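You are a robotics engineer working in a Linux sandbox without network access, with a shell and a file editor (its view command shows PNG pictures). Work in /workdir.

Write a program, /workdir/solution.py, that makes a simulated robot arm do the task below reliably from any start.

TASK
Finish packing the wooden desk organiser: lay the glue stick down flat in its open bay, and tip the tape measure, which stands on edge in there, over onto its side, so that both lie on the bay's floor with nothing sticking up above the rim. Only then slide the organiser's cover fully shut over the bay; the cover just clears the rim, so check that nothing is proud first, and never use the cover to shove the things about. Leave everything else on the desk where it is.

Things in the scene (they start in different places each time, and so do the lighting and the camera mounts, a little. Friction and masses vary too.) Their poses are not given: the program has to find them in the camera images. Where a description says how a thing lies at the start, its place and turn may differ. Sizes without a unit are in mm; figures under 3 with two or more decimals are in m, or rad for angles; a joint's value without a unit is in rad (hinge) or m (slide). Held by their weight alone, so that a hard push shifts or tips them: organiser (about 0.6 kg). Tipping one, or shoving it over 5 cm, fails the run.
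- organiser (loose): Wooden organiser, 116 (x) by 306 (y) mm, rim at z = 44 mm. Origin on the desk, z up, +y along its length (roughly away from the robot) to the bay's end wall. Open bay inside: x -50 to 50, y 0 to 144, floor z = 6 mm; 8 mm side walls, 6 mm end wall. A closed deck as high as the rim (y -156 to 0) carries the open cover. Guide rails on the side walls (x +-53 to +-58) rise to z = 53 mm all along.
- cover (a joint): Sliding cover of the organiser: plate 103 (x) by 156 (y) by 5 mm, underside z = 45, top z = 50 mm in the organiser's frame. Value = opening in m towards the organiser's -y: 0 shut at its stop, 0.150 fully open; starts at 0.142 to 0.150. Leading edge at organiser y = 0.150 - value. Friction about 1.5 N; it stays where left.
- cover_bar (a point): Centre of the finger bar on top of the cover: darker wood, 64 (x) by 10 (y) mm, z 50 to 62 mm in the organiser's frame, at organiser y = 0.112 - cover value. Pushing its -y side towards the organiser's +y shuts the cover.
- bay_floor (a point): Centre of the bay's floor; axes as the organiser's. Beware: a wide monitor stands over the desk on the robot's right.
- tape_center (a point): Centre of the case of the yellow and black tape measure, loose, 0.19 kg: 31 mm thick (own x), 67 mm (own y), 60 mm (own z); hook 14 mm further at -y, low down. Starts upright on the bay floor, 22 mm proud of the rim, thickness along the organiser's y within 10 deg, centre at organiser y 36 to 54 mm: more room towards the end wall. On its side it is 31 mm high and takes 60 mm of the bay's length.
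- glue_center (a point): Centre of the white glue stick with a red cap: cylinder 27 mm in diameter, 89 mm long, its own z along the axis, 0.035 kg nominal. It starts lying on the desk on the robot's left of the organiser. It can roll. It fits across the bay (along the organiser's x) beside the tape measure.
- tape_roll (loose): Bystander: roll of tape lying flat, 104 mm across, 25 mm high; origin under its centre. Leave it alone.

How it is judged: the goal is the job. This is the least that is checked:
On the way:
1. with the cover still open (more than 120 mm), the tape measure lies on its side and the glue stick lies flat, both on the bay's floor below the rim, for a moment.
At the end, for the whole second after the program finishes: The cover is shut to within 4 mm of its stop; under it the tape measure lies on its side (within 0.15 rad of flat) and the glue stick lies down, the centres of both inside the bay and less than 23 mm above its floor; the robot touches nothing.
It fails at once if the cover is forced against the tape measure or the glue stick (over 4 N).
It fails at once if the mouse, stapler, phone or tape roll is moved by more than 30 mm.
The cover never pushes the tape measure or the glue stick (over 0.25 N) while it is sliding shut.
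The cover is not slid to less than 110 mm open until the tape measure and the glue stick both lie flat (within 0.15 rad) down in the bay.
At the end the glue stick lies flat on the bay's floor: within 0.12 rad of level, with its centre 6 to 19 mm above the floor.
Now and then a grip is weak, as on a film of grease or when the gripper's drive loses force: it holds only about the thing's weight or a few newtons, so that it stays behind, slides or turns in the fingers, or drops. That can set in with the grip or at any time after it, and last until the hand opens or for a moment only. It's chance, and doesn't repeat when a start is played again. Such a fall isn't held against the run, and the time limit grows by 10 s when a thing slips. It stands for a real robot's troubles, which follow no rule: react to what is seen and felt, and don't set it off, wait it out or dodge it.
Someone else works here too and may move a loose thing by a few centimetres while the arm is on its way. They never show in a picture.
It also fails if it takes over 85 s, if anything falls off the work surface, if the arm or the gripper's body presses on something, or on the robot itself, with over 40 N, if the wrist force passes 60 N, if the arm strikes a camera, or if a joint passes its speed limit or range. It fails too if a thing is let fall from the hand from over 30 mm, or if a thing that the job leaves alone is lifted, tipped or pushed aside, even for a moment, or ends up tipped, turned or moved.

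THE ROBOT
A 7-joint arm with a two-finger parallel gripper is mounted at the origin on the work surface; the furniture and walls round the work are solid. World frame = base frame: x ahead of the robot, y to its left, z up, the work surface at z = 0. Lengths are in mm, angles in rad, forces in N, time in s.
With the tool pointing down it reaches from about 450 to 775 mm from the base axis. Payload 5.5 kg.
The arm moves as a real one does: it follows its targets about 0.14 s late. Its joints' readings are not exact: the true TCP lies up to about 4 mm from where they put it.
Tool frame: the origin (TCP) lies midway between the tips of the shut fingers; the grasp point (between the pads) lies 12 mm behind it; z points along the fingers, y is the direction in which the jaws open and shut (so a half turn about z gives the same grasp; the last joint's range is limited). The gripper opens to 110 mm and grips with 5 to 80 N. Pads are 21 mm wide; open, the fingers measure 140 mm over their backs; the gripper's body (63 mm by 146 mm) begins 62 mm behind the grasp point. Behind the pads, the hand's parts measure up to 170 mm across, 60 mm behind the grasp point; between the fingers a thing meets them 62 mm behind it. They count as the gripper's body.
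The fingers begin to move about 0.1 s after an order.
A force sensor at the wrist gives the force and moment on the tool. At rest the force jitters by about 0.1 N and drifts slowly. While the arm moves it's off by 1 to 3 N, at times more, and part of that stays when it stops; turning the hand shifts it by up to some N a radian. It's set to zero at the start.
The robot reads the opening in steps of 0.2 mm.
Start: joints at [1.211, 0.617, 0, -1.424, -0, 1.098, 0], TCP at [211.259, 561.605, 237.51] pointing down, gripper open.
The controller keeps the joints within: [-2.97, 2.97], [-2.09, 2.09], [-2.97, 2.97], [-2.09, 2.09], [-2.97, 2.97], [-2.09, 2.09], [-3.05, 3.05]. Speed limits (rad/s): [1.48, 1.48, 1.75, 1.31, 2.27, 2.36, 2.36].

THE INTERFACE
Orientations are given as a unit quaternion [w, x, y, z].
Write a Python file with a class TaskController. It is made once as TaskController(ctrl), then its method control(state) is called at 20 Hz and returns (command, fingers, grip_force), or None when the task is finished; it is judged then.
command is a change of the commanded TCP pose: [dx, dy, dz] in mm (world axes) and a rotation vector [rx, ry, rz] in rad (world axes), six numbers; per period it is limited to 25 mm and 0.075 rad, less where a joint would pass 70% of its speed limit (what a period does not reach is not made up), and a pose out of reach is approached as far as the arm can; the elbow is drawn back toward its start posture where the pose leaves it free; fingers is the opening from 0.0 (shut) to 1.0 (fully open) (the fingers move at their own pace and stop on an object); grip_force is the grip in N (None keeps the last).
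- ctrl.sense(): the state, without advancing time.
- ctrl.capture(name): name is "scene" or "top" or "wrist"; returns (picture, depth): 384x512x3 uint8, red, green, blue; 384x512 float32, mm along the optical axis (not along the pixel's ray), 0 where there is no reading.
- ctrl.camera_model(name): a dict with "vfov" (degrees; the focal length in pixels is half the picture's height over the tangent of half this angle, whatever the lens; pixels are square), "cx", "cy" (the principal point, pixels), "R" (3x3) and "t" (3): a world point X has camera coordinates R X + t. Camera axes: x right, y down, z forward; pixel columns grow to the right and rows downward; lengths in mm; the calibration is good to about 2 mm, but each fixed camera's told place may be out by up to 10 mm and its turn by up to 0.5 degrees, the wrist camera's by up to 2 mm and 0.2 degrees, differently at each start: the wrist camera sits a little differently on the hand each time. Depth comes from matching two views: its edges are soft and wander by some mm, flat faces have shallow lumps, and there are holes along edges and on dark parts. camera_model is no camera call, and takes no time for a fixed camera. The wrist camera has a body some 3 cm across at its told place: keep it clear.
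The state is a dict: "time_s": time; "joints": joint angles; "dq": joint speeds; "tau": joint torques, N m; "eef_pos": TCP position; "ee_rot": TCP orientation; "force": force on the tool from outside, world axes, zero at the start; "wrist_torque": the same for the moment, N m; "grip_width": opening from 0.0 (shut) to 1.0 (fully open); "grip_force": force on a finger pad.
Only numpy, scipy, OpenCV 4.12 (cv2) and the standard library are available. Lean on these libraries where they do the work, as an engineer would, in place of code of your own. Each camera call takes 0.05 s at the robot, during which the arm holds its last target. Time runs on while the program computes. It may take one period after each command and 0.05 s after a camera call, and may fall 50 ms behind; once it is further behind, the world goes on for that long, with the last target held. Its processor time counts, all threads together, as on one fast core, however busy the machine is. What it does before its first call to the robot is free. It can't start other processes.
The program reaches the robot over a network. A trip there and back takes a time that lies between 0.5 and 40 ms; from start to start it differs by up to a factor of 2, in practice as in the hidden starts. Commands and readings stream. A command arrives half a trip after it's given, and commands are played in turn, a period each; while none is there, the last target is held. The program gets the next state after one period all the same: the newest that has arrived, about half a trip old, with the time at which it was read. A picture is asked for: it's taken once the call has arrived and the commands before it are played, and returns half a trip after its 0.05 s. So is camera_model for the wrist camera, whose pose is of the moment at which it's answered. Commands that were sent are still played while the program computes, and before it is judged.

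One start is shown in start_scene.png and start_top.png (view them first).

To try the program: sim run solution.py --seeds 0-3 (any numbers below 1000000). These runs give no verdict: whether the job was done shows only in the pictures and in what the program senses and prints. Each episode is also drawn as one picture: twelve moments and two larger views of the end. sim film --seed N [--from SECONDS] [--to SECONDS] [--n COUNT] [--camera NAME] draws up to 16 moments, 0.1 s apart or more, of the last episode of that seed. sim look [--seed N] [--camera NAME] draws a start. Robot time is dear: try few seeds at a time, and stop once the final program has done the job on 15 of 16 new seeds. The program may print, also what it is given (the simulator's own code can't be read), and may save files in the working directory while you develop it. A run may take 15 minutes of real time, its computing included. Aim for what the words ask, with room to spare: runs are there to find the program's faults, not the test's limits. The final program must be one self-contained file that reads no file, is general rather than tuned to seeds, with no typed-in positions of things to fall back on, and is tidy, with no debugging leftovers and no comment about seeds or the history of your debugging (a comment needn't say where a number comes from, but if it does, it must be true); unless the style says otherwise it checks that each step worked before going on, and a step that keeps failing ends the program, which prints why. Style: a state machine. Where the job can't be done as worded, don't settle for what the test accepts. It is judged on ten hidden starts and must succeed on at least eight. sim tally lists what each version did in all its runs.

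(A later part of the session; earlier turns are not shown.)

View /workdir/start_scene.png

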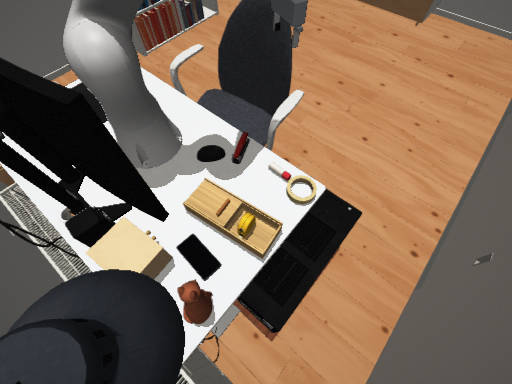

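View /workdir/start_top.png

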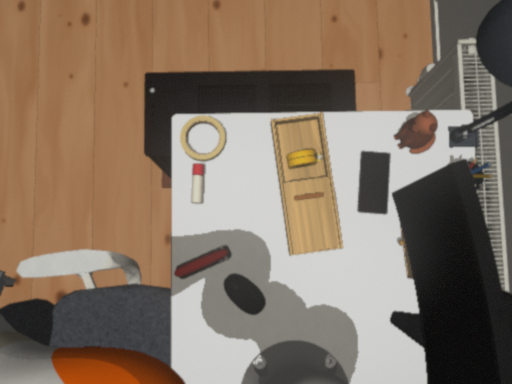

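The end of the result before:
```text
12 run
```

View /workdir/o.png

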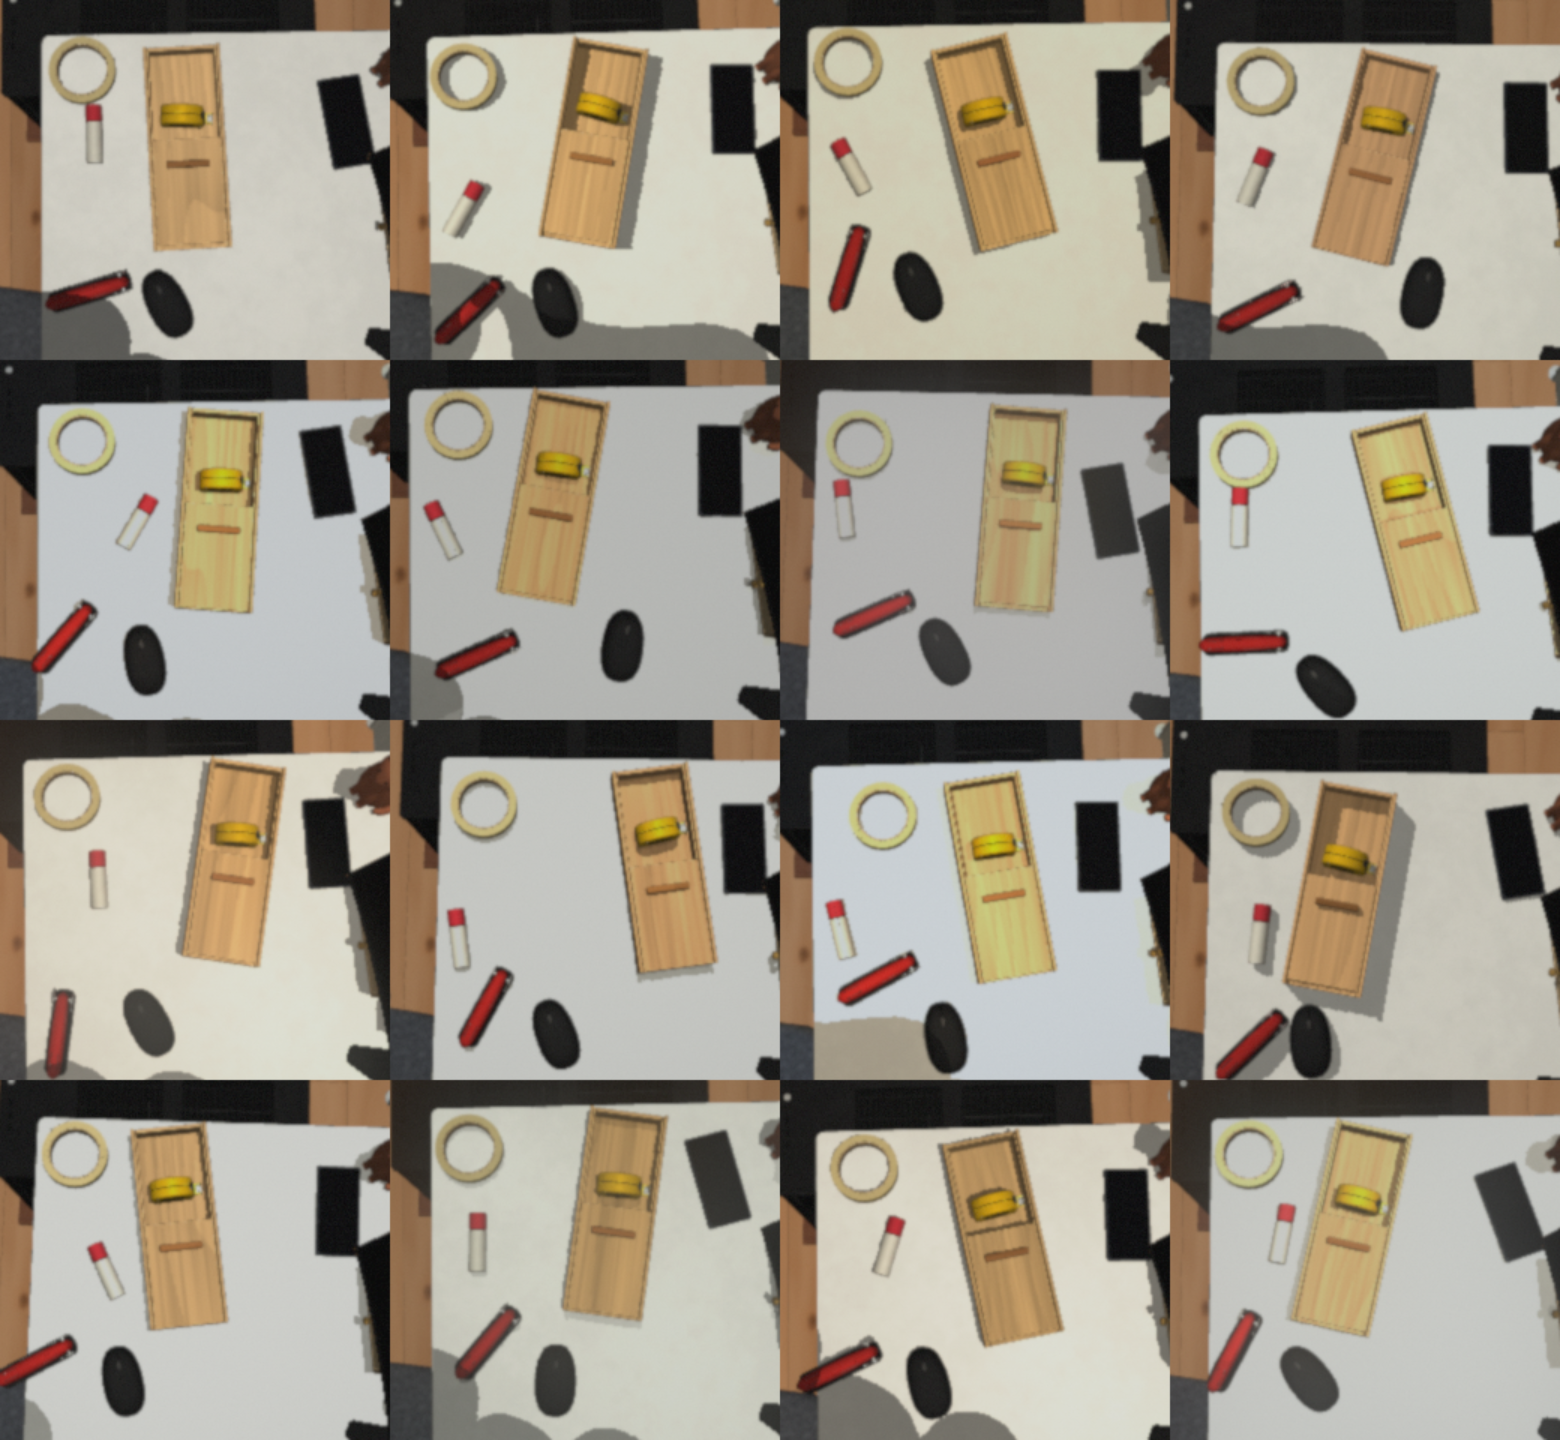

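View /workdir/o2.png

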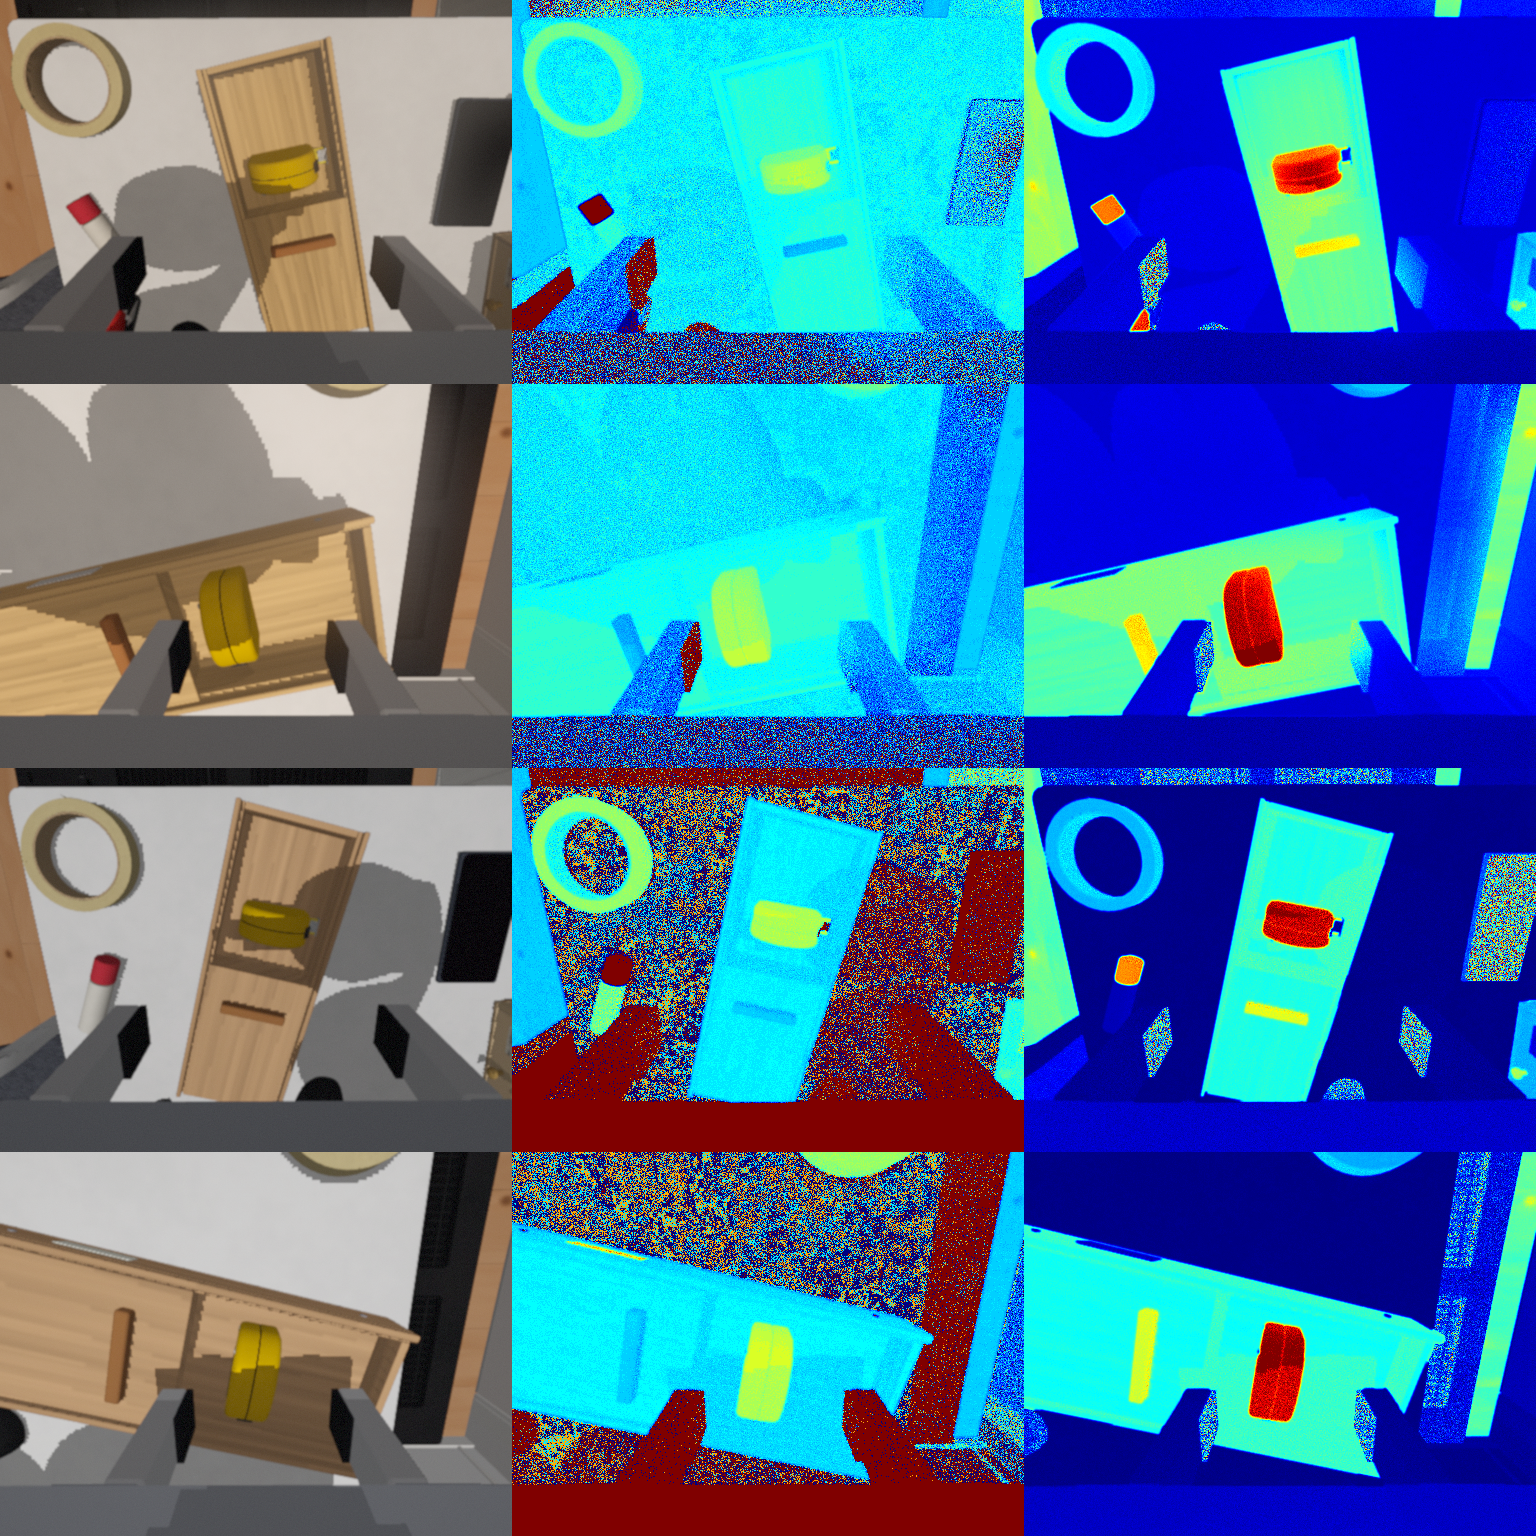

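```bash
cd /workdir; cat > v6.py <<'E'
import pickle,glob,cv2,numpy as np,sys
exec(open('v.py').read().split("for f in")[0])
for f in sorted(glob.glob('d0/*.pkl')):
    d=pickle.load(open(f,'rb')); out=[]
    for n in ('top','scene'):
        if n not in d: continue
        (im,dep),m=d[n]; P=cloud(dep,m)
        ok=cv2.erode((dep>0).astype('u1'),np.ones((3,3)))>0
        ok&=(cv2.dilate(dep,np.ones((3,3)))-cv2.erode(dep,np.ones((3,3))))<30
        P=P[ok]; P=P[(P[:,1]<-100)&(P[:,0]>250)&(P[:,0]<520)&(P[:,1]>-260)]
        for z in range(100,600,100):
            k=P[(P[:,2]>z)&(P[:,2]<z+100)]
            if len(k)>10: out.append((n[0],z,int(np.percentile(k[:,0],99.5)),int(np.percentile(k[:,1],99.5))))
    (im,dep),m=d['top']; P=cloud(dep,m); h=cv2.cvtColor(im,cv2.COLOR_RGB2HSV)
    k=(h[...,1]>60)&(P[...,2]>-20)&(P[...,2]<90)&(h[...,2]>60)&(dep>0)
    n,l,s,c=cv2.connectedComponentsWithStats(k.astype('u1')); i=1+s[1:,4].argmax()
    print(np.round(np.hstack(cv2.minAreaRect(P[l==i][:,:2].astype('f4')))),out)
E
python3 v6.py
```

```text
[458.  40. 312. 119.   2.] [('t', 200, 414, -191), ('t', 300, 419, -188), ('t', 400, 413, -191), ('t', 500, 416, -193), ('s', 200, 429, -185), ('s', 300, 427, -184), ('s', 400, 426, -182), ('s', 500, 427, -183)]
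[473.  17. 120. 318.  78.] [('t', 200, 415, -181), ('t', 300, 419, -177), ('t', 400, 418, -181), ('t', 500, 422, -179), ('s', 200, 423, -182), ('s', 300, 424, -180), ('s', 400, 423, -180), ('s', 500, 423, -181)]
[450.   4. 315. 124.  13.] [('t', 200, 407, -173), ('t', 300, 409, -171), ('t', 400, 408, -171), ('t', 500, 413, -172), ('s', 200, 432, -185), ('s', 300, 433, -187), ('s', 400, 432, -187), ('s', 500, 433, -187)]
[466.  28. 120. 313.  76.] [('t', 200, 415, -180), ('t', 300, 417, -180), ('t', 400, 417, -181), ('t', 500, 422, -180), ('s', 100, 407, -248), ('s', 200, 423, -188), ('s', 300, 423, -186), ('s', 400, 425, -187), ('s', 500, 424, -186)]
[463. -10. 119. 310.  85.] [('t', 200, 406, -181), ('t', 300, 409, -182), ('t', 400, 410, -181), ('t', 500, 414, -181)]
[475.  53. 117. 319.  79.] [('t', 200, 402, -183), ('t', 300, 415, -183), ('t', 400, 413, -179), ('t', 500, 417, -178)]
[456. -51. 119. 308.  87.] [('t', 200, 415, -178), ('t', 300, 414, -180), ('t', 400, 416, -182), ('t', 500, 418, -182)]
[455. -49. 312. 121.  11.] [('t', 200, 406, -178), ('t', 300, 405, -179), ('t', 400, 405, -178), ('t', 500, 405, -179)]
[468. -51. 122. 318.  80.] [('t', 200, 412, -182), ('t', 300, 414, -180), ('t', 400, 412, -180), ('t', 500, 418, -184)]
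[476. -71. 314. 123.   7.] [('t', 200, 424, -179), ('t', 300, 423, -178), ('t', 400, 421, -176), ('t', 500, 425, -177)]
[454. -18. 310. 120.   8.] [('t', 200, 413, -189), ('t', 300, 411, -190), ('t', 400, 410, -185), ('t', 500, 412, -189)]
[444.  70. 120. 315.  80.] [('t', 200, 384, -188), ('t', 300, 403, -183), ('t', 400, 405, -180), ('t', 500, 410, -181)]
[472.  53. 314. 119.   7.] [('t', 200, 413, -172), ('t', 300, 415, -175), ('t', 400, 411, -177), ('t', 500, 411, -178)]
[477.  -4. 119. 314.  81.] [('t', 200, 415, -177), ('t', 300, 418, -178), ('t', 400, 419, -180), ('t', 500, 420, -180)]
[464.   1. 314. 123.  11.] [('t', 200, 408, -172), ('t', 300, 416, -172), ('t', 400, 416, -169), ('t', 500, 417, -172)]
[465.  61. 119. 312.  77.] [('t', 200, 412, -175), ('t', 300, 414, -177), ('t', 400, 414, -177), ('t', 500, 420, -177)]
```

```bash
cd /workdir; cat > p1.py <<'E'
"""Pack the desk organiser: tip the tape measure over, lay the glue stick beside it, shut the cover.

A state machine. SURVEY looks into the bay with the wrist camera and chooses the next step from what
it sees; every step comes back to it, so each one is checked and, if need be, tried again.
Lengths are in mm, angles in rad, forces in N. Heights count from the desk as the camera sees it.
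"""
from collections import Counter
from dataclasses import dataclass

import cv2
import numpy as np
from scipy.optimize import least_squares
from scipy.spatial.transform import Rotation

cv2.setNumThreads(1)

# The things.
BAY_HALF_WIDTH, BAY_LENGTH, FLOOR, RIM = 50.0, 144.0, 6.0, 44.0
ORG_HALF_WIDTH, ORG_END, RAIL_TOP = 58.0, 150.0, 53.0
COVER_TOP, BAR_TOP, BAR_SHUT_Y, BAR_HALF_DEPTH = 50.0, 62.0, 112.0, 5.0
TAPE_THICKNESS, TAPE_HEIGHT = 31.0, 60.0
GLUE_RADIUS, GLUE_LENGTH = 13.5, 89.0

# The robot.
PERIOD = 0.05
MAX_OPENING, FINGER_THICKNESS, FINGER_HALF_WIDTH, FINGER_LENGTH = 110.0, 15.0, 10.5, 74.0
BODY_HALF_SIZE = (31.5, 85.0)
SHOULDER = np.array([0.0, 0.0, 360.0])
WRIST_TO_TCP = 284.0
MIN_WRIST_REACH = 435.0     # any nearer to the shoulder, the elbow gets close to its limit
UP = np.array([0.0, 0.0, 1.0])


# ---------------------------------------------------------------------------------- perception

def heading(angle):
    return np.array([np.cos(angle), np.sin(angle), 0.0])


def wrap(angle, period=2 * np.pi):
    return (angle + period / 2) % period - period / 2


def thin(points, count):
    """About `count` of the points, evenly picked."""
    return points[::max(1, len(points) // count)]


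def blobs(mask, min_area):
    """The connected parts of a mask, largest first."""
    _, labels, stats, _ = cv2.connectedComponentsWithStats(mask.astype(np.uint8))
    areas = stats[1:, cv2.CC_STAT_AREA]
    return [labels == i + 1 for i in np.argsort(-areas) if areas[i] >= min_area]


def grow(mask, pixels):
    return cv2.dilate(mask.astype(np.uint8), np.ones((2 * pixels + 1,) * 2, np.uint8)) > 0


def span(values, trim=0.5):
    return np.percentile(values, [trim, 100 - trim])


def rectangle_angle(points):
    """Direction, modulo a quarter turn, of the smallest rectangle round the points seen from above."""
    return np.radians(cv2.minAreaRect(points[:, :2].astype(np.float32))[2])


def tool_rotation(state):
    return Rotation.from_quat(np.roll(state["ee_rot"], -1))


class View:
    """One picture as a point per pixel, levelled on the desk, with masks of the colours that matter."""

    def __init__(self, ctrl, camera):
        picture, depth = ctrl.capture(camera)
        self.model = model = ctrl.camera_model(camera)
        rows, cols = depth.shape
        self.focal = rows / 2 / np.tan(np.radians(model["vfov"]) / 2)
        v, u = np.mgrid[:rows, :cols].astype(np.float32)
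        rays = np.dstack([(u - model["cx"]) / self.focal, (v - model["cy"]) / self.focal, np.ones_like(u)])
        self.points = (rays * depth[..., None] - model["t"]) @ model["R"]
        self.valid = depth > 0
        state = ctrl.sense()
        self.tcp, self.tool = np.array(state["eef_pos"]), tool_rotation(state)
        if camera == "wrist":
            self.valid &= ~self._hand_mask(state["grip_width"] * MAX_OPENING, depth.shape)

        picture = cv2.blur(picture, (3, 3))
        desk_colour = self._level_on_desk(picture, 7.0 if camera == "wrist" else 25.0)
        balanced = picture.astype(np.float32) * (desk_colour.mean() / desk_colour).astype(np.float32)
        hue, saturation, value = cv2.split(cv2.cvtColor(balanced, cv2.COLOR_RGB2HSV))
        lit = self.valid & (value > 30) & (self.height > -15) & (self.height < 180)
        warm = lit & (hue > 16) & (hue < 68)
        self.red = lit & ((hue < 12) | (hue > 335)) & (saturation > 0.4)
        self.yellow = warm & (hue > 41) & (saturation > 0.66)
        self.wood = warm & (saturation > 0.22) & ~grow(self.yellow, 3)
        self.white = lit & (saturation < 0.17) & (value > 50)

    @property
    def height(self):
        return self.points[..., 2]

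    def _hand_mask(self, opening, shape):
        x, y = FINGER_HALF_WIDTH, opening / 2
        boxes = [((-x, x), (side * y, side * (y + FINGER_THICKNESS)), (-FINGER_LENGTH, 0)) for side in (-1, 1)]
        x, y = BODY_HALF_SIZE
        boxes.append(((-x, x), (-y, y), (-FINGER_LENGTH - 40, -FINGER_LENGTH)))
        mask = np.zeros(shape, np.uint8)
        for box in boxes:
            corners = self.tcp + self.tool.apply(np.stack(np.meshgrid(*box), -1).reshape(-1, 3))
            cv2.fillConvexPoly(mask, cv2.convexHull(self.project(corners).astype(np.int32)), 1)
        return grow(mask, 9)

    def _level_on_desk(self, picture, tolerance):
        """Makes heights count from the desk, notes the desk's z under the TCP and returns its colour."""
        hsv = cv2.cvtColor(picture, cv2.COLOR_RGB2HSV)
        desk = self.valid & (abs(self.height) < tolerance) & (hsv[..., 1] < 65) & (hsv[..., 2] > 60)
        if desk.sum() < 1000:
            self.desk_z = 0.0
            return np.ones(3)
        points = thin(self.points[desk], 2000)
        for _ in range(3):
            design = np.c_[points[:, :2], np.ones(len(points))]
            plane = np.linalg.lstsq(design, points[:, 2], rcond=None)[0]
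            error = design @ plane - points[:, 2]
            points = points[abs(error) <= 2.5 * error.std()]
        self.points[..., 2] -= self.points[..., :2] @ plane[:2] + plane[2]
        self.desk_z = self.tcp[:2] @ plane[:2] + plane[2]
        colours = thin(picture[desk], 2000).astype(float)
        unclipped = colours[colours.max(1) < 250]
        return np.median(unclipped if len(unclipped) > 100 else colours, axis=0)

    def project(self, points):
        seen = points @ self.model["R"].T + self.model["t"]
        return seen[:, :2] / seen[:, 2:] * self.focal + [self.model["cx"], self.model["cy"]]

    def in_tool_frame(self, points):
        return (points - (self.tcp - self.desk_z * UP)) @ self.tool.as_matrix()


@dataclass
class Organiser:
    x: float
    y: float
    yaw: float          # world direction of its +y
    opening: float      # of the cover

    @property
    def axes(self):
        return np.column_stack([heading(self.yaw - np.pi / 2), heading(self.yaw), UP])

    @property
    def bay_start(self):
        """Where the part of the bay begins that is open from above."""
        return max(0.0, ORG_END - self.opening)

    def world(self, x, y, z):
        return self.axes @ [x, y, z] + [self.x, self.y, 0.0]

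    def local(self, points):
        return (points - [self.x, self.y, 0.0]) @ self.axes

    def distance(self, points):
        """Signed distance of world points from its surface."""
        edge, bar = ORG_END - self.opening, BAR_SHUT_Y - self.opening
        boxes = np.array([      # low and high corner, for the half with x > 0
            [-58, -156, 0, 58, ORG_END, FLOOR],
            [-58, -156, 0, 58, 0, RIM],
            [BAY_HALF_WIDTH, -156, 0, 58, ORG_END, RIM],
            [53, -156, 0, 58, ORG_END, RAIL_TOP],
            [-58, BAY_LENGTH, 0, 58, ORG_END, RIM],
            [-51.5, edge - 156, RIM, 51.5, edge, COVER_TOP],
            [-32, bar - BAR_HALF_DEPTH, RIM, 32, bar + BAR_HALF_DEPTH, BAR_TOP]])
        local = self.local(points)
        local[:, 0] = abs(local[:, 0])
        gap = np.maximum(boxes[:, None, :3] - local, local - boxes[:, None, 3:])
        return (np.linalg.norm(np.maximum(gap, 0), axis=2) + np.minimum(gap.max(2), 0)).min(0)


def outline_organiser(view):
    """A rough pose from the outline of the wood; the end wall has to be in the picture."""
    for blob in blobs(view.wood & (view.height < 80), 1500):
        points = view.points[blob & (view.height > 30)]
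        if len(points) < 500:
            continue
        organiser = Organiser(0.0, 0.0, wrap(rectangle_angle(points), np.pi / 2), ORG_END)
        local = organiser.local(points)
        across, along = span(local[:, 0]), span(local[:, 1], 0.2)
        if abs(np.ptp(across) - 2 * ORG_HALF_WIDTH) < 20 and np.ptp(along) > 150:
            organiser.x, organiser.y, _ = organiser.world(across.mean(), along[1] - ORG_END, 0)
            return organiser
    return None


def fit_organiser(view, guess):
    """Fits the organiser's shape to the depth picture, from a close guess. None if it doesn't match."""
    points = view.points[view.wood & (view.height > FLOOR + 4) & (view.height < BAR_TOP + 4)]
    x, y, z = guess.local(points).T
    near = (abs(x) < ORG_HALF_WIDTH + 12) & (y > -170) & (y < ORG_END + 12)
    if near.sum() < 1500:
        return None
    bar = near & (abs(x) < 28) & (z > BAR_TOP - 3)
    opening = BAR_SHUT_Y - np.median(y[bar]) if bar.sum() > 60 else guess.opening
    tops = abs(z - COVER_TOP) < 2       # says little about the pose
    points = np.vstack([thin(points[near & ~tops], 1000), thin(points[near & tops], 200)])
    start = np.array([guess.x, guess.y, guess.yaw, opening])
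    scale = np.array([1.0, 1.0, 0.01, 1.0])

    def misfit(step):
        return np.r_[Organiser(*(start + step * scale)).distance(points), 0.3 * step]

    fit = least_squares(misfit, np.zeros(4), loss="soft_l1", f_scale=0.7, max_nfev=12, ftol=1e-3)
    if np.mean(abs(fit.fun) < 2.5) < 0.85:
        return None
    return Organiser(*(start + fit.x * scale))


@dataclass
class Tape:
    """The tape measure, in the organiser's frame."""
    centre: np.ndarray
    turn: float         # of its broad faces about z, while it stands
    near: float         # its extent along y
    far: float
    top: float
    tilt: float         # of its upper face

    @property
    def flat(self):
        return self.top < FLOOR + TAPE_THICKNESS + 5 and self.tilt < 0.1

    @property
    def upright(self):
        return self.top > FLOOR + TAPE_HEIGHT - 6 and self.far - self.near < TAPE_THICKNESS + 20


def find_tape(view, organiser):
    points = organiser.local(view.points[view.yellow])
    x, y, z = points.T
    points = points[(abs(x) < ORG_HALF_WIDTH) & (y > -15) & (y < ORG_END + 10) & (z > FLOOR + 8)]
    if len(points) < 300:
        return None
    top = np.percentile(points[:, 2], 97)
    upper = points[points[:, 2] > top - 18]
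    turn = wrap(rectangle_angle(upper), np.pi / 2)
    axes = Rotation.from_rotvec(turn * UP).as_matrix()
    centre = axes @ [span(column).mean() for column in (upper @ axes).T]
    face = thin(points[np.linalg.norm(points[:, :2] - centre[:2], axis=1) < 22] - centre, 400)
    tilt = np.pi / 2
    if len(face) > 50:
        design = np.c_[face[:, :2], np.ones(len(face))]
        plane = least_squares(lambda p: design @ p - face[:, 2], np.zeros(3), loss="soft_l1").x
        tilt = np.arctan(np.hypot(*plane[:2]))
    return Tape(centre, turn, *span(upper[:, 1]), top, tilt)


@dataclass
class Glue:
    centre: np.ndarray
    axis: np.ndarray

    @property
    def tilt(self):
        return np.arcsin(min(1.0, abs(self.axis[2])))

    @property
    def yaw(self):
        return np.arctan2(self.axis[1], self.axis[0])


def fit_stick(points, towards):
    """Fits the glue stick to points on its upper side, among them its end in the direction `towards`."""
    sample = thin(points, 500)
    axis = np.linalg.svd(sample - sample.mean(0), full_matrices=False)[2][0]
    axis *= np.sign(axis @ towards)
    side = np.cross(UP, axis)
    side /= np.linalg.norm(side)
    across = np.array([side, np.cross(axis, side)])
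    origin = sample.mean(0) - 0.75 * GLUE_RADIUS * across[1]

    def line(p):
        direction = axis + p[2:] @ across / GLUE_LENGTH
        return origin + p[:2] @ across, direction / np.linalg.norm(direction)

    def misfit(p, points):
        point, direction = line(p)
        return np.linalg.norm(np.cross(points - point, direction), axis=1) - GLUE_RADIUS

    p = least_squares(misfit, np.zeros(4), args=(sample,), loss="cauchy", max_nfev=25, ftol=1e-4).x
    point, direction = line(p)
    on_it = abs(misfit(p, points)) < 2.0
    if on_it.mean() < 0.5:
        return None
    back, front = span((points[on_it] - point) @ direction, 0.3)
    if not 40 < front - back < GLUE_LENGTH + 10:
        return None
    seen_whole = front - back > GLUE_LENGTH - 4
    return Glue(point + direction * ((front + back) / 2 if seen_whole else front - GLUE_LENGTH / 2), direction)


def red_caps(view, min_area):
    """Masks of the red patches that are as small as the glue stick's cap."""
    caps = blobs(view.red, min_area)
    return [cap for cap in caps if np.hypot(*(np.ptp(span(view.points[cap][:, i], 3)) for i in (0, 1))) < 55]


def find_glue(view):
    """The glue stick: a red cap with a white cylinder next to it."""
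    for cap in red_caps(view, 80):
        cap_centre = np.median(view.points[cap], axis=0)
        near = np.linalg.norm(view.points - cap_centre, axis=2) < GLUE_LENGTH
        beside_cap = grow(cap, 5)
        for body in blobs(view.white & near & (view.height > 10), 200):
            if (body & beside_cap).any():
                glue = fit_stick(view.points[body | cap], cap_centre - view.points[body].mean(0))
                if glue:
                    return glue
    return None


def find_held_glue(view):
    """The glue stick between the fingers, of which the camera sees the end on its own side."""
    local = view.in_tool_frame(view.points)
    between = (abs(local[..., 1]) < GLUE_RADIUS + 4) & (np.linalg.norm(local + 8 * UP, axis=2) < 70)
    stick = between & (view.white | view.red) & (view.height > 10)
    if stick.sum() < 500:
        return None
    return fit_stick(view.points[stick], view.tool.apply([-1.0, 0.0, 0.0]))

E
cat > t1.py <<'E'
import pickle,glob,sys,time
exec(open(sys.argv[1]).read())
class Fake:
    def __init__(s,cap,m,st): s.a=cap,m,st
    def capture(s,n): return s.a[0]
    def camera_model(s,n): return s.a[1]
    def sense(s): return s.a[2]
np.set_printoptions(precision=2,suppress=True)
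def r(o): return None if o is None else {k:np.round(v,3).tolist() for k,v in vars(o).items()}
def draw(v,im,o,g):
    im=cv2.resize(im[...,::-1],None,fx=2,fy=2)
    def poly(P,c): cv2.polylines(im,[((v.project(np.array(P)+v.desk_z*UP)+.5)*2*8).astype('i4')],True,c,1,16,3)
    if o:
        b=112-o.opening
        for x0,x1,y0,y1,z in((53,58,-156,150,53),(-58,-53,-156,150,53),(-50,50,0,144,44),(-32,32,b-5,b+5,62),(-51,51,-150,150-o.opening,50)):
            poly([o.world(x0,y0,z),o.world(x1,y0,z),o.world(x1,y1,z),o.world(x0,y1,z)],(255,0,0))
    if g:
        s=np.cross(g.axis,UP)*13.5;a=g.axis*44.5
        poly([g.centre+a+s,g.centre+a-s,g.centre-a-s,g.centre-a+s],(0,255,0))
    return im
if __name__=='__main__':
  st0=pickle.load(open(sorted(glob.glob('d0/*.pkl'))[0],'rb'))['st']
  for f in sorted(glob.glob('d0/*.pkl')):
    cap,m=pickle.load(open(f,'rb'))['top']; v=View(Fake(cap,m,st0),'top')
    print(r(outline_organiser(v)),[(int(c.sum()),np.median(v.points[c],0)) for c in red_caps(v,25)])
  T=[]
  for fn in sorted(glob.glob('d1/*.pkl')):
    o=None
    for tag,n,cap,m,st in pickle.load(open(fn,'rb')):
        if n!='wrist':continue
        t0=time.time();v=View(Fake(cap,m,st),n);t1=time.time()
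        q=fit_organiser(v,o or outline_organiser(v));o=q or o;t2=time.time();tp=find_tape(v,o);t3=time.time();g=find_glue(v);t4=time.time()
        print(tag,np.diff([t0,t1,t2,t3,t4]),r(q),'\n    ',r(tp),'\n    ',r(g))
        if tag in 'adf': T.append(draw(v,cap[0],q,g))
  cv2.imwrite('o.png',np.vstack([np.hstack(T[i::3]) for i in range(3)]))
E
OMP_NUM_THREADS=1 python3 t1.py p1.py
```

View /workdir/o.png

```text
{'x': 457.944, 'y': 39.325, 'yaw': 0.04, 'opening': 150.0} [(88, array([511.65, 182.07,  20.33]))]
{'x': 467.785, 'y': 18.355, 'yaw': -0.212, 'opening': 150.0} [(99, array([399.96, 204.21,  17.52]))]
{'x': 447.056, 'y': 4.817, 'yaw': 0.221, 'opening': 150.0} [(101, array([441.61, 232.63,  21.55]))]
{'x': 463.329, 'y': 30.117, 'yaw': -0.245, 'opening': 150.0} [(104, array([462.43, 196.39,  18.65]))]
{'x': 463.286, 'y': -9.43, 'yaw': -0.097, 'opening': 150.0} [(99, array([472.97,  99.77,  17.73]))]
{'x': 466.088, 'y': 55.305, 'yaw': -0.189, 'opening': 150.0} [(104, array([449.58, 232.37,  21.56]))]
{'x': 456.512, 'y': -50.105, 'yaw': -0.055, 'opening': 150.0} [(89, array([479.28, 222.74,  19.23]))]
{'x': 454.659, 'y': -47.763, 'yaw': 0.208, 'opening': 150.0} [(109, array([501.92, 211.46,  16.38]))]
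{'x': 464.545, 'y': -48.526, 'yaw': -0.178, 'opening': 150.0} [(74, array([474.55, 161.31,  25.53]))]
{'x': 472.46, 'y': -69.108, 'yaw': 0.139, 'opening': 150.0} [(100, array([394.22, 242.29,  23.37]))]
{'x': 453.416, 'y': -17.366, 'yaw': 0.141, 'opening': 150.0} [(112, array([410.37, 229.94,  20.74]))]
{'x': 441.193, 'y': 70.754, 'yaw': -0.175, 'opening': 150.0} [(102, array([404.27, 187.85,  17.27]))]
{'x': 463.689, 'y': 52.421, 'yaw': 0.125, 'opening': 150.0} [(97, array([426.32, 176.24,  18.82]))]
{'x': 471.554, 'y': -2.277, 'yaw': -0.16, 'opening': 150.0} [(84, array([467.3 , 203.95,  24.62]))]
{'x': 458.999, 'y': 1.354, 'yaw': 0.18, 'opening': 150.0} [(97, array([480.77, 161.04,  22.65]))]
{'x': 462.106, 'y': 60.675, 'yaw': -0.225, 'opening': 150.0} [(94, array([484.82, 159.32,  18.49]))]
a [0.02 0.03 0.   0.01] {'x': 458.857, 'y': -6.243, 'yaw': 0.226, 'opening': 143.578} 
     {'centre': [-2.985, 43.429, 57.408], 'turn': 0.007, 'near': 26.814, 'far': 59.912, 'top': 65.801, 'tilt': 0.17} 
     None
b [0.02 0.02 0.   0.01] {'x': 458.747, 'y': -6.427, 'yaw': 0.228, 'opening': 143.317} 
     {'centre': [-3.319, 42.472, 57.392], 'turn': -0.029, 'near': 25.438, 'far': 59.506, 'top': 65.888, 'tilt': 0.186} 
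     {'centre': [421.413, 204.159, 12.303], 'axis': [0.889, 0.458, 0.006]}
f0.5 [0.01 0.02 0.   0.01] {'x': 458.697, 'y': -6.433, 'yaw': 0.228, 'opening': 143.405} 
     {'centre': [-3.297, 43.113, 57.337], 'turn': -0.02, 'near': 27.004, 'far': 59.463, 'top': 65.917, 'tilt': 0.185} 
     {'centre': [421.837, 203.959, 12.47], 'axis': [0.883, 0.47, 0.001]}
f0.3 [0.02 0.01 0.   0.01] {'x': 458.726, 'y': -6.352, 'yaw': 0.228, 'opening': 143.901} 
     {'centre': [-3.25, 43.319, 57.358], 'turn': -0.024, 'near': 27.048, 'far': 59.804, 'top': 65.883, 'tilt': 0.192} 
     {'centre': [421.772, 204.003, 12.294], 'axis': [0.886, 0.464, 0.006]}
f0 [0.02 0.02 0.   0.01] {'x': 458.425, 'y': -6.501, 'yaw': 0.229, 'opening': 143.419} 
     {'centre': [-3.21, 43.589, 57.389], 'turn': -0.036, 'near': 27.544, 'far': 60.139, 'top': 65.861, 'tilt': 0.203} 
     {'centre': [421.649, 203.785, 12.315], 'axis': [0.881, 0.473, 0.006]}
c [0.01 0.01 0.   0.01] {'x': 458.194, 'y': -6.505, 'yaw': 0.227, 'opening': 143.587} 
     {'centre': [-3.593, 43.63, 57.285], 'turn': -0.05, 'near': 26.771, 'far': 59.906, 'top': 65.832, 'tilt': 0.286} 
     {'centre': [421.483, 204.213, 11.948], 'axis': [0.88, 0.473, 0.037]}
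d [0.02 0.02 0.   0.  ] {'x': 456.995, 'y': -8.266, 'yaw': 0.227, 'opening': 143.281} 
     {'centre': [-4.514, 43.81, 57.187], 'turn': -0.033, 'near': 27.958, 'far': 59.385, 'top': 65.694, 'tilt': 0.095} 
     None
e [0.01 0.04 0.   0.01] {'x': 459.708, 'y': -4.509, 'yaw': 0.226, 'opening': 144.48} 
     {'centre': [-34.378, 46.377, 30.721], 'turn': -0.316, 'near': 31.198, 'far': 59.823, 'top': 38.881, 'tilt': 0.867} 
     {'centre': [423.741, 206.596, 12.386], 'axis': [0.878, 0.479, 0.007]}
f [0.01 0.01 0.   0.01] {'x': 459.737, 'y': -4.636, 'yaw': 0.227, 'opening': 144.48} 
     None 
     {'centre': [424.834, 207.007, 12.474], 'axis': [0.884, 0.468, 0.004]}
a [0.01 0.03 0.   0.01] {'x': 463.694, 'y': 27.677, 'yaw': -0.235, 'opening': 147.923} 
     {'centre': [-0.388, 51.605, 57.808], 'turn': 0.034, 'near': 35.142, 'far': 68.266, 'top': 66.334, 'tilt': 0.125} 
     {'centre': [430.148, 206.795, 11.925], 'axis': [0.941, -0.338, 0.018]}
b [0.01 0.02 0.   0.01] {'x': 463.212, 'y': 27.677, 'yaw': -0.242, 'opening': 147.637} 
     {'centre': [-0.883, 51.533, 57.683], 'turn': 0.055, 'near': 35.224, 'far': 68.78, 'top': 66.06, 'tilt': 0.12} 
     {'centre': [430.966, 206.199, 12.603], 'axis': [0.931, -0.366, 0.004]}
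f0.5 [0.01 0.02 0.   0.01] {'x': 463.418, 'y': 27.863, 'yaw': -0.243, 'opening': 147.817} 
     {'centre': [-0.61, 51.441, 57.671], 'turn': 0.058, 'near': 35.265, 'far': 68.732, 'top': 66.091, 'tilt': 0.124} 
     {'centre': [431.05, 206.157, 12.551], 'axis': [0.927, -0.375, 0.004]}
f0.3 [0.01 0.02 0.   0.01] {'x': 463.301, 'y': 27.674, 'yaw': -0.241, 'opening': 147.386} 
     {'centre': [-0.712, 51.829, 57.61], 'turn': 0.015, 'near': 35.417, 'far': 68.337, 'top': 66.073, 'tilt': 0.12} 
     {'centre': [431.264, 206.18, 12.726], 'axis': [0.932, -0.363, 0.006]}
f0 [0.01 0.01 0.   0.01] {'x': 463.076, 'y': 27.674, 'yaw': -0.242, 'opening': 148.154} 
     {'centre': [-0.855, 52.129, 57.663], 'turn': 0.037, 'near': 35.741, 'far': 68.866, 'top': 66.217, 'tilt': 0.109} 
     {'centre': [431.022, 206.23, 12.559], 'axis': [0.931, -0.364, -0.001]}
c [0.01 0.02 0.   0.01] {'x': 463.04, 'y': 27.336, 'yaw': -0.241, 'opening': 147.832} 
     {'centre': [-0.893, 51.09, 57.644], 'turn': 0.052, 'near': 34.566, 'far': 68.439, 'top': 66.176, 'tilt': 0.135} 
     {'centre': [430.532, 206.315, 12.5], 'axis': [0.936, -0.351, 0.008]}
d [0.01 0.02 0.   0.  ] {'x': 464.088, 'y': 27.099, 'yaw': -0.238, 'opening': 147.742} 
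     {'centre': [-1.492, 52.348, 57.471], 'turn': 0.089, 'near': 36.536, 'far': 67.615, 'top': 66.05, 'tilt': 0.084} 
     None
e [0.01 0.02 0.   0.01] {'x': 468.168, 'y': 27.714, 'yaw': -0.24, 'opening': 151.73} 
     {'centre': [-32.256, 41.454, 36.67], 'turn': 0.515, 'near': 31.366, 'far': 59.577, 'top': 44.857, 'tilt': 0.667} 
     {'centre': [431.622, 207.756, 12.447], 'axis': [0.931, -0.364, 0.006]}
f [0.01 0.01 0.   0.01] {'x': 468.12, 'y': 27.518, 'yaw': -0.239, 'opening': 151.73} 
     None 
     {'centre': [431.314, 207.461, 12.492], 'axis': [0.932, -0.362, 0.008]}
```

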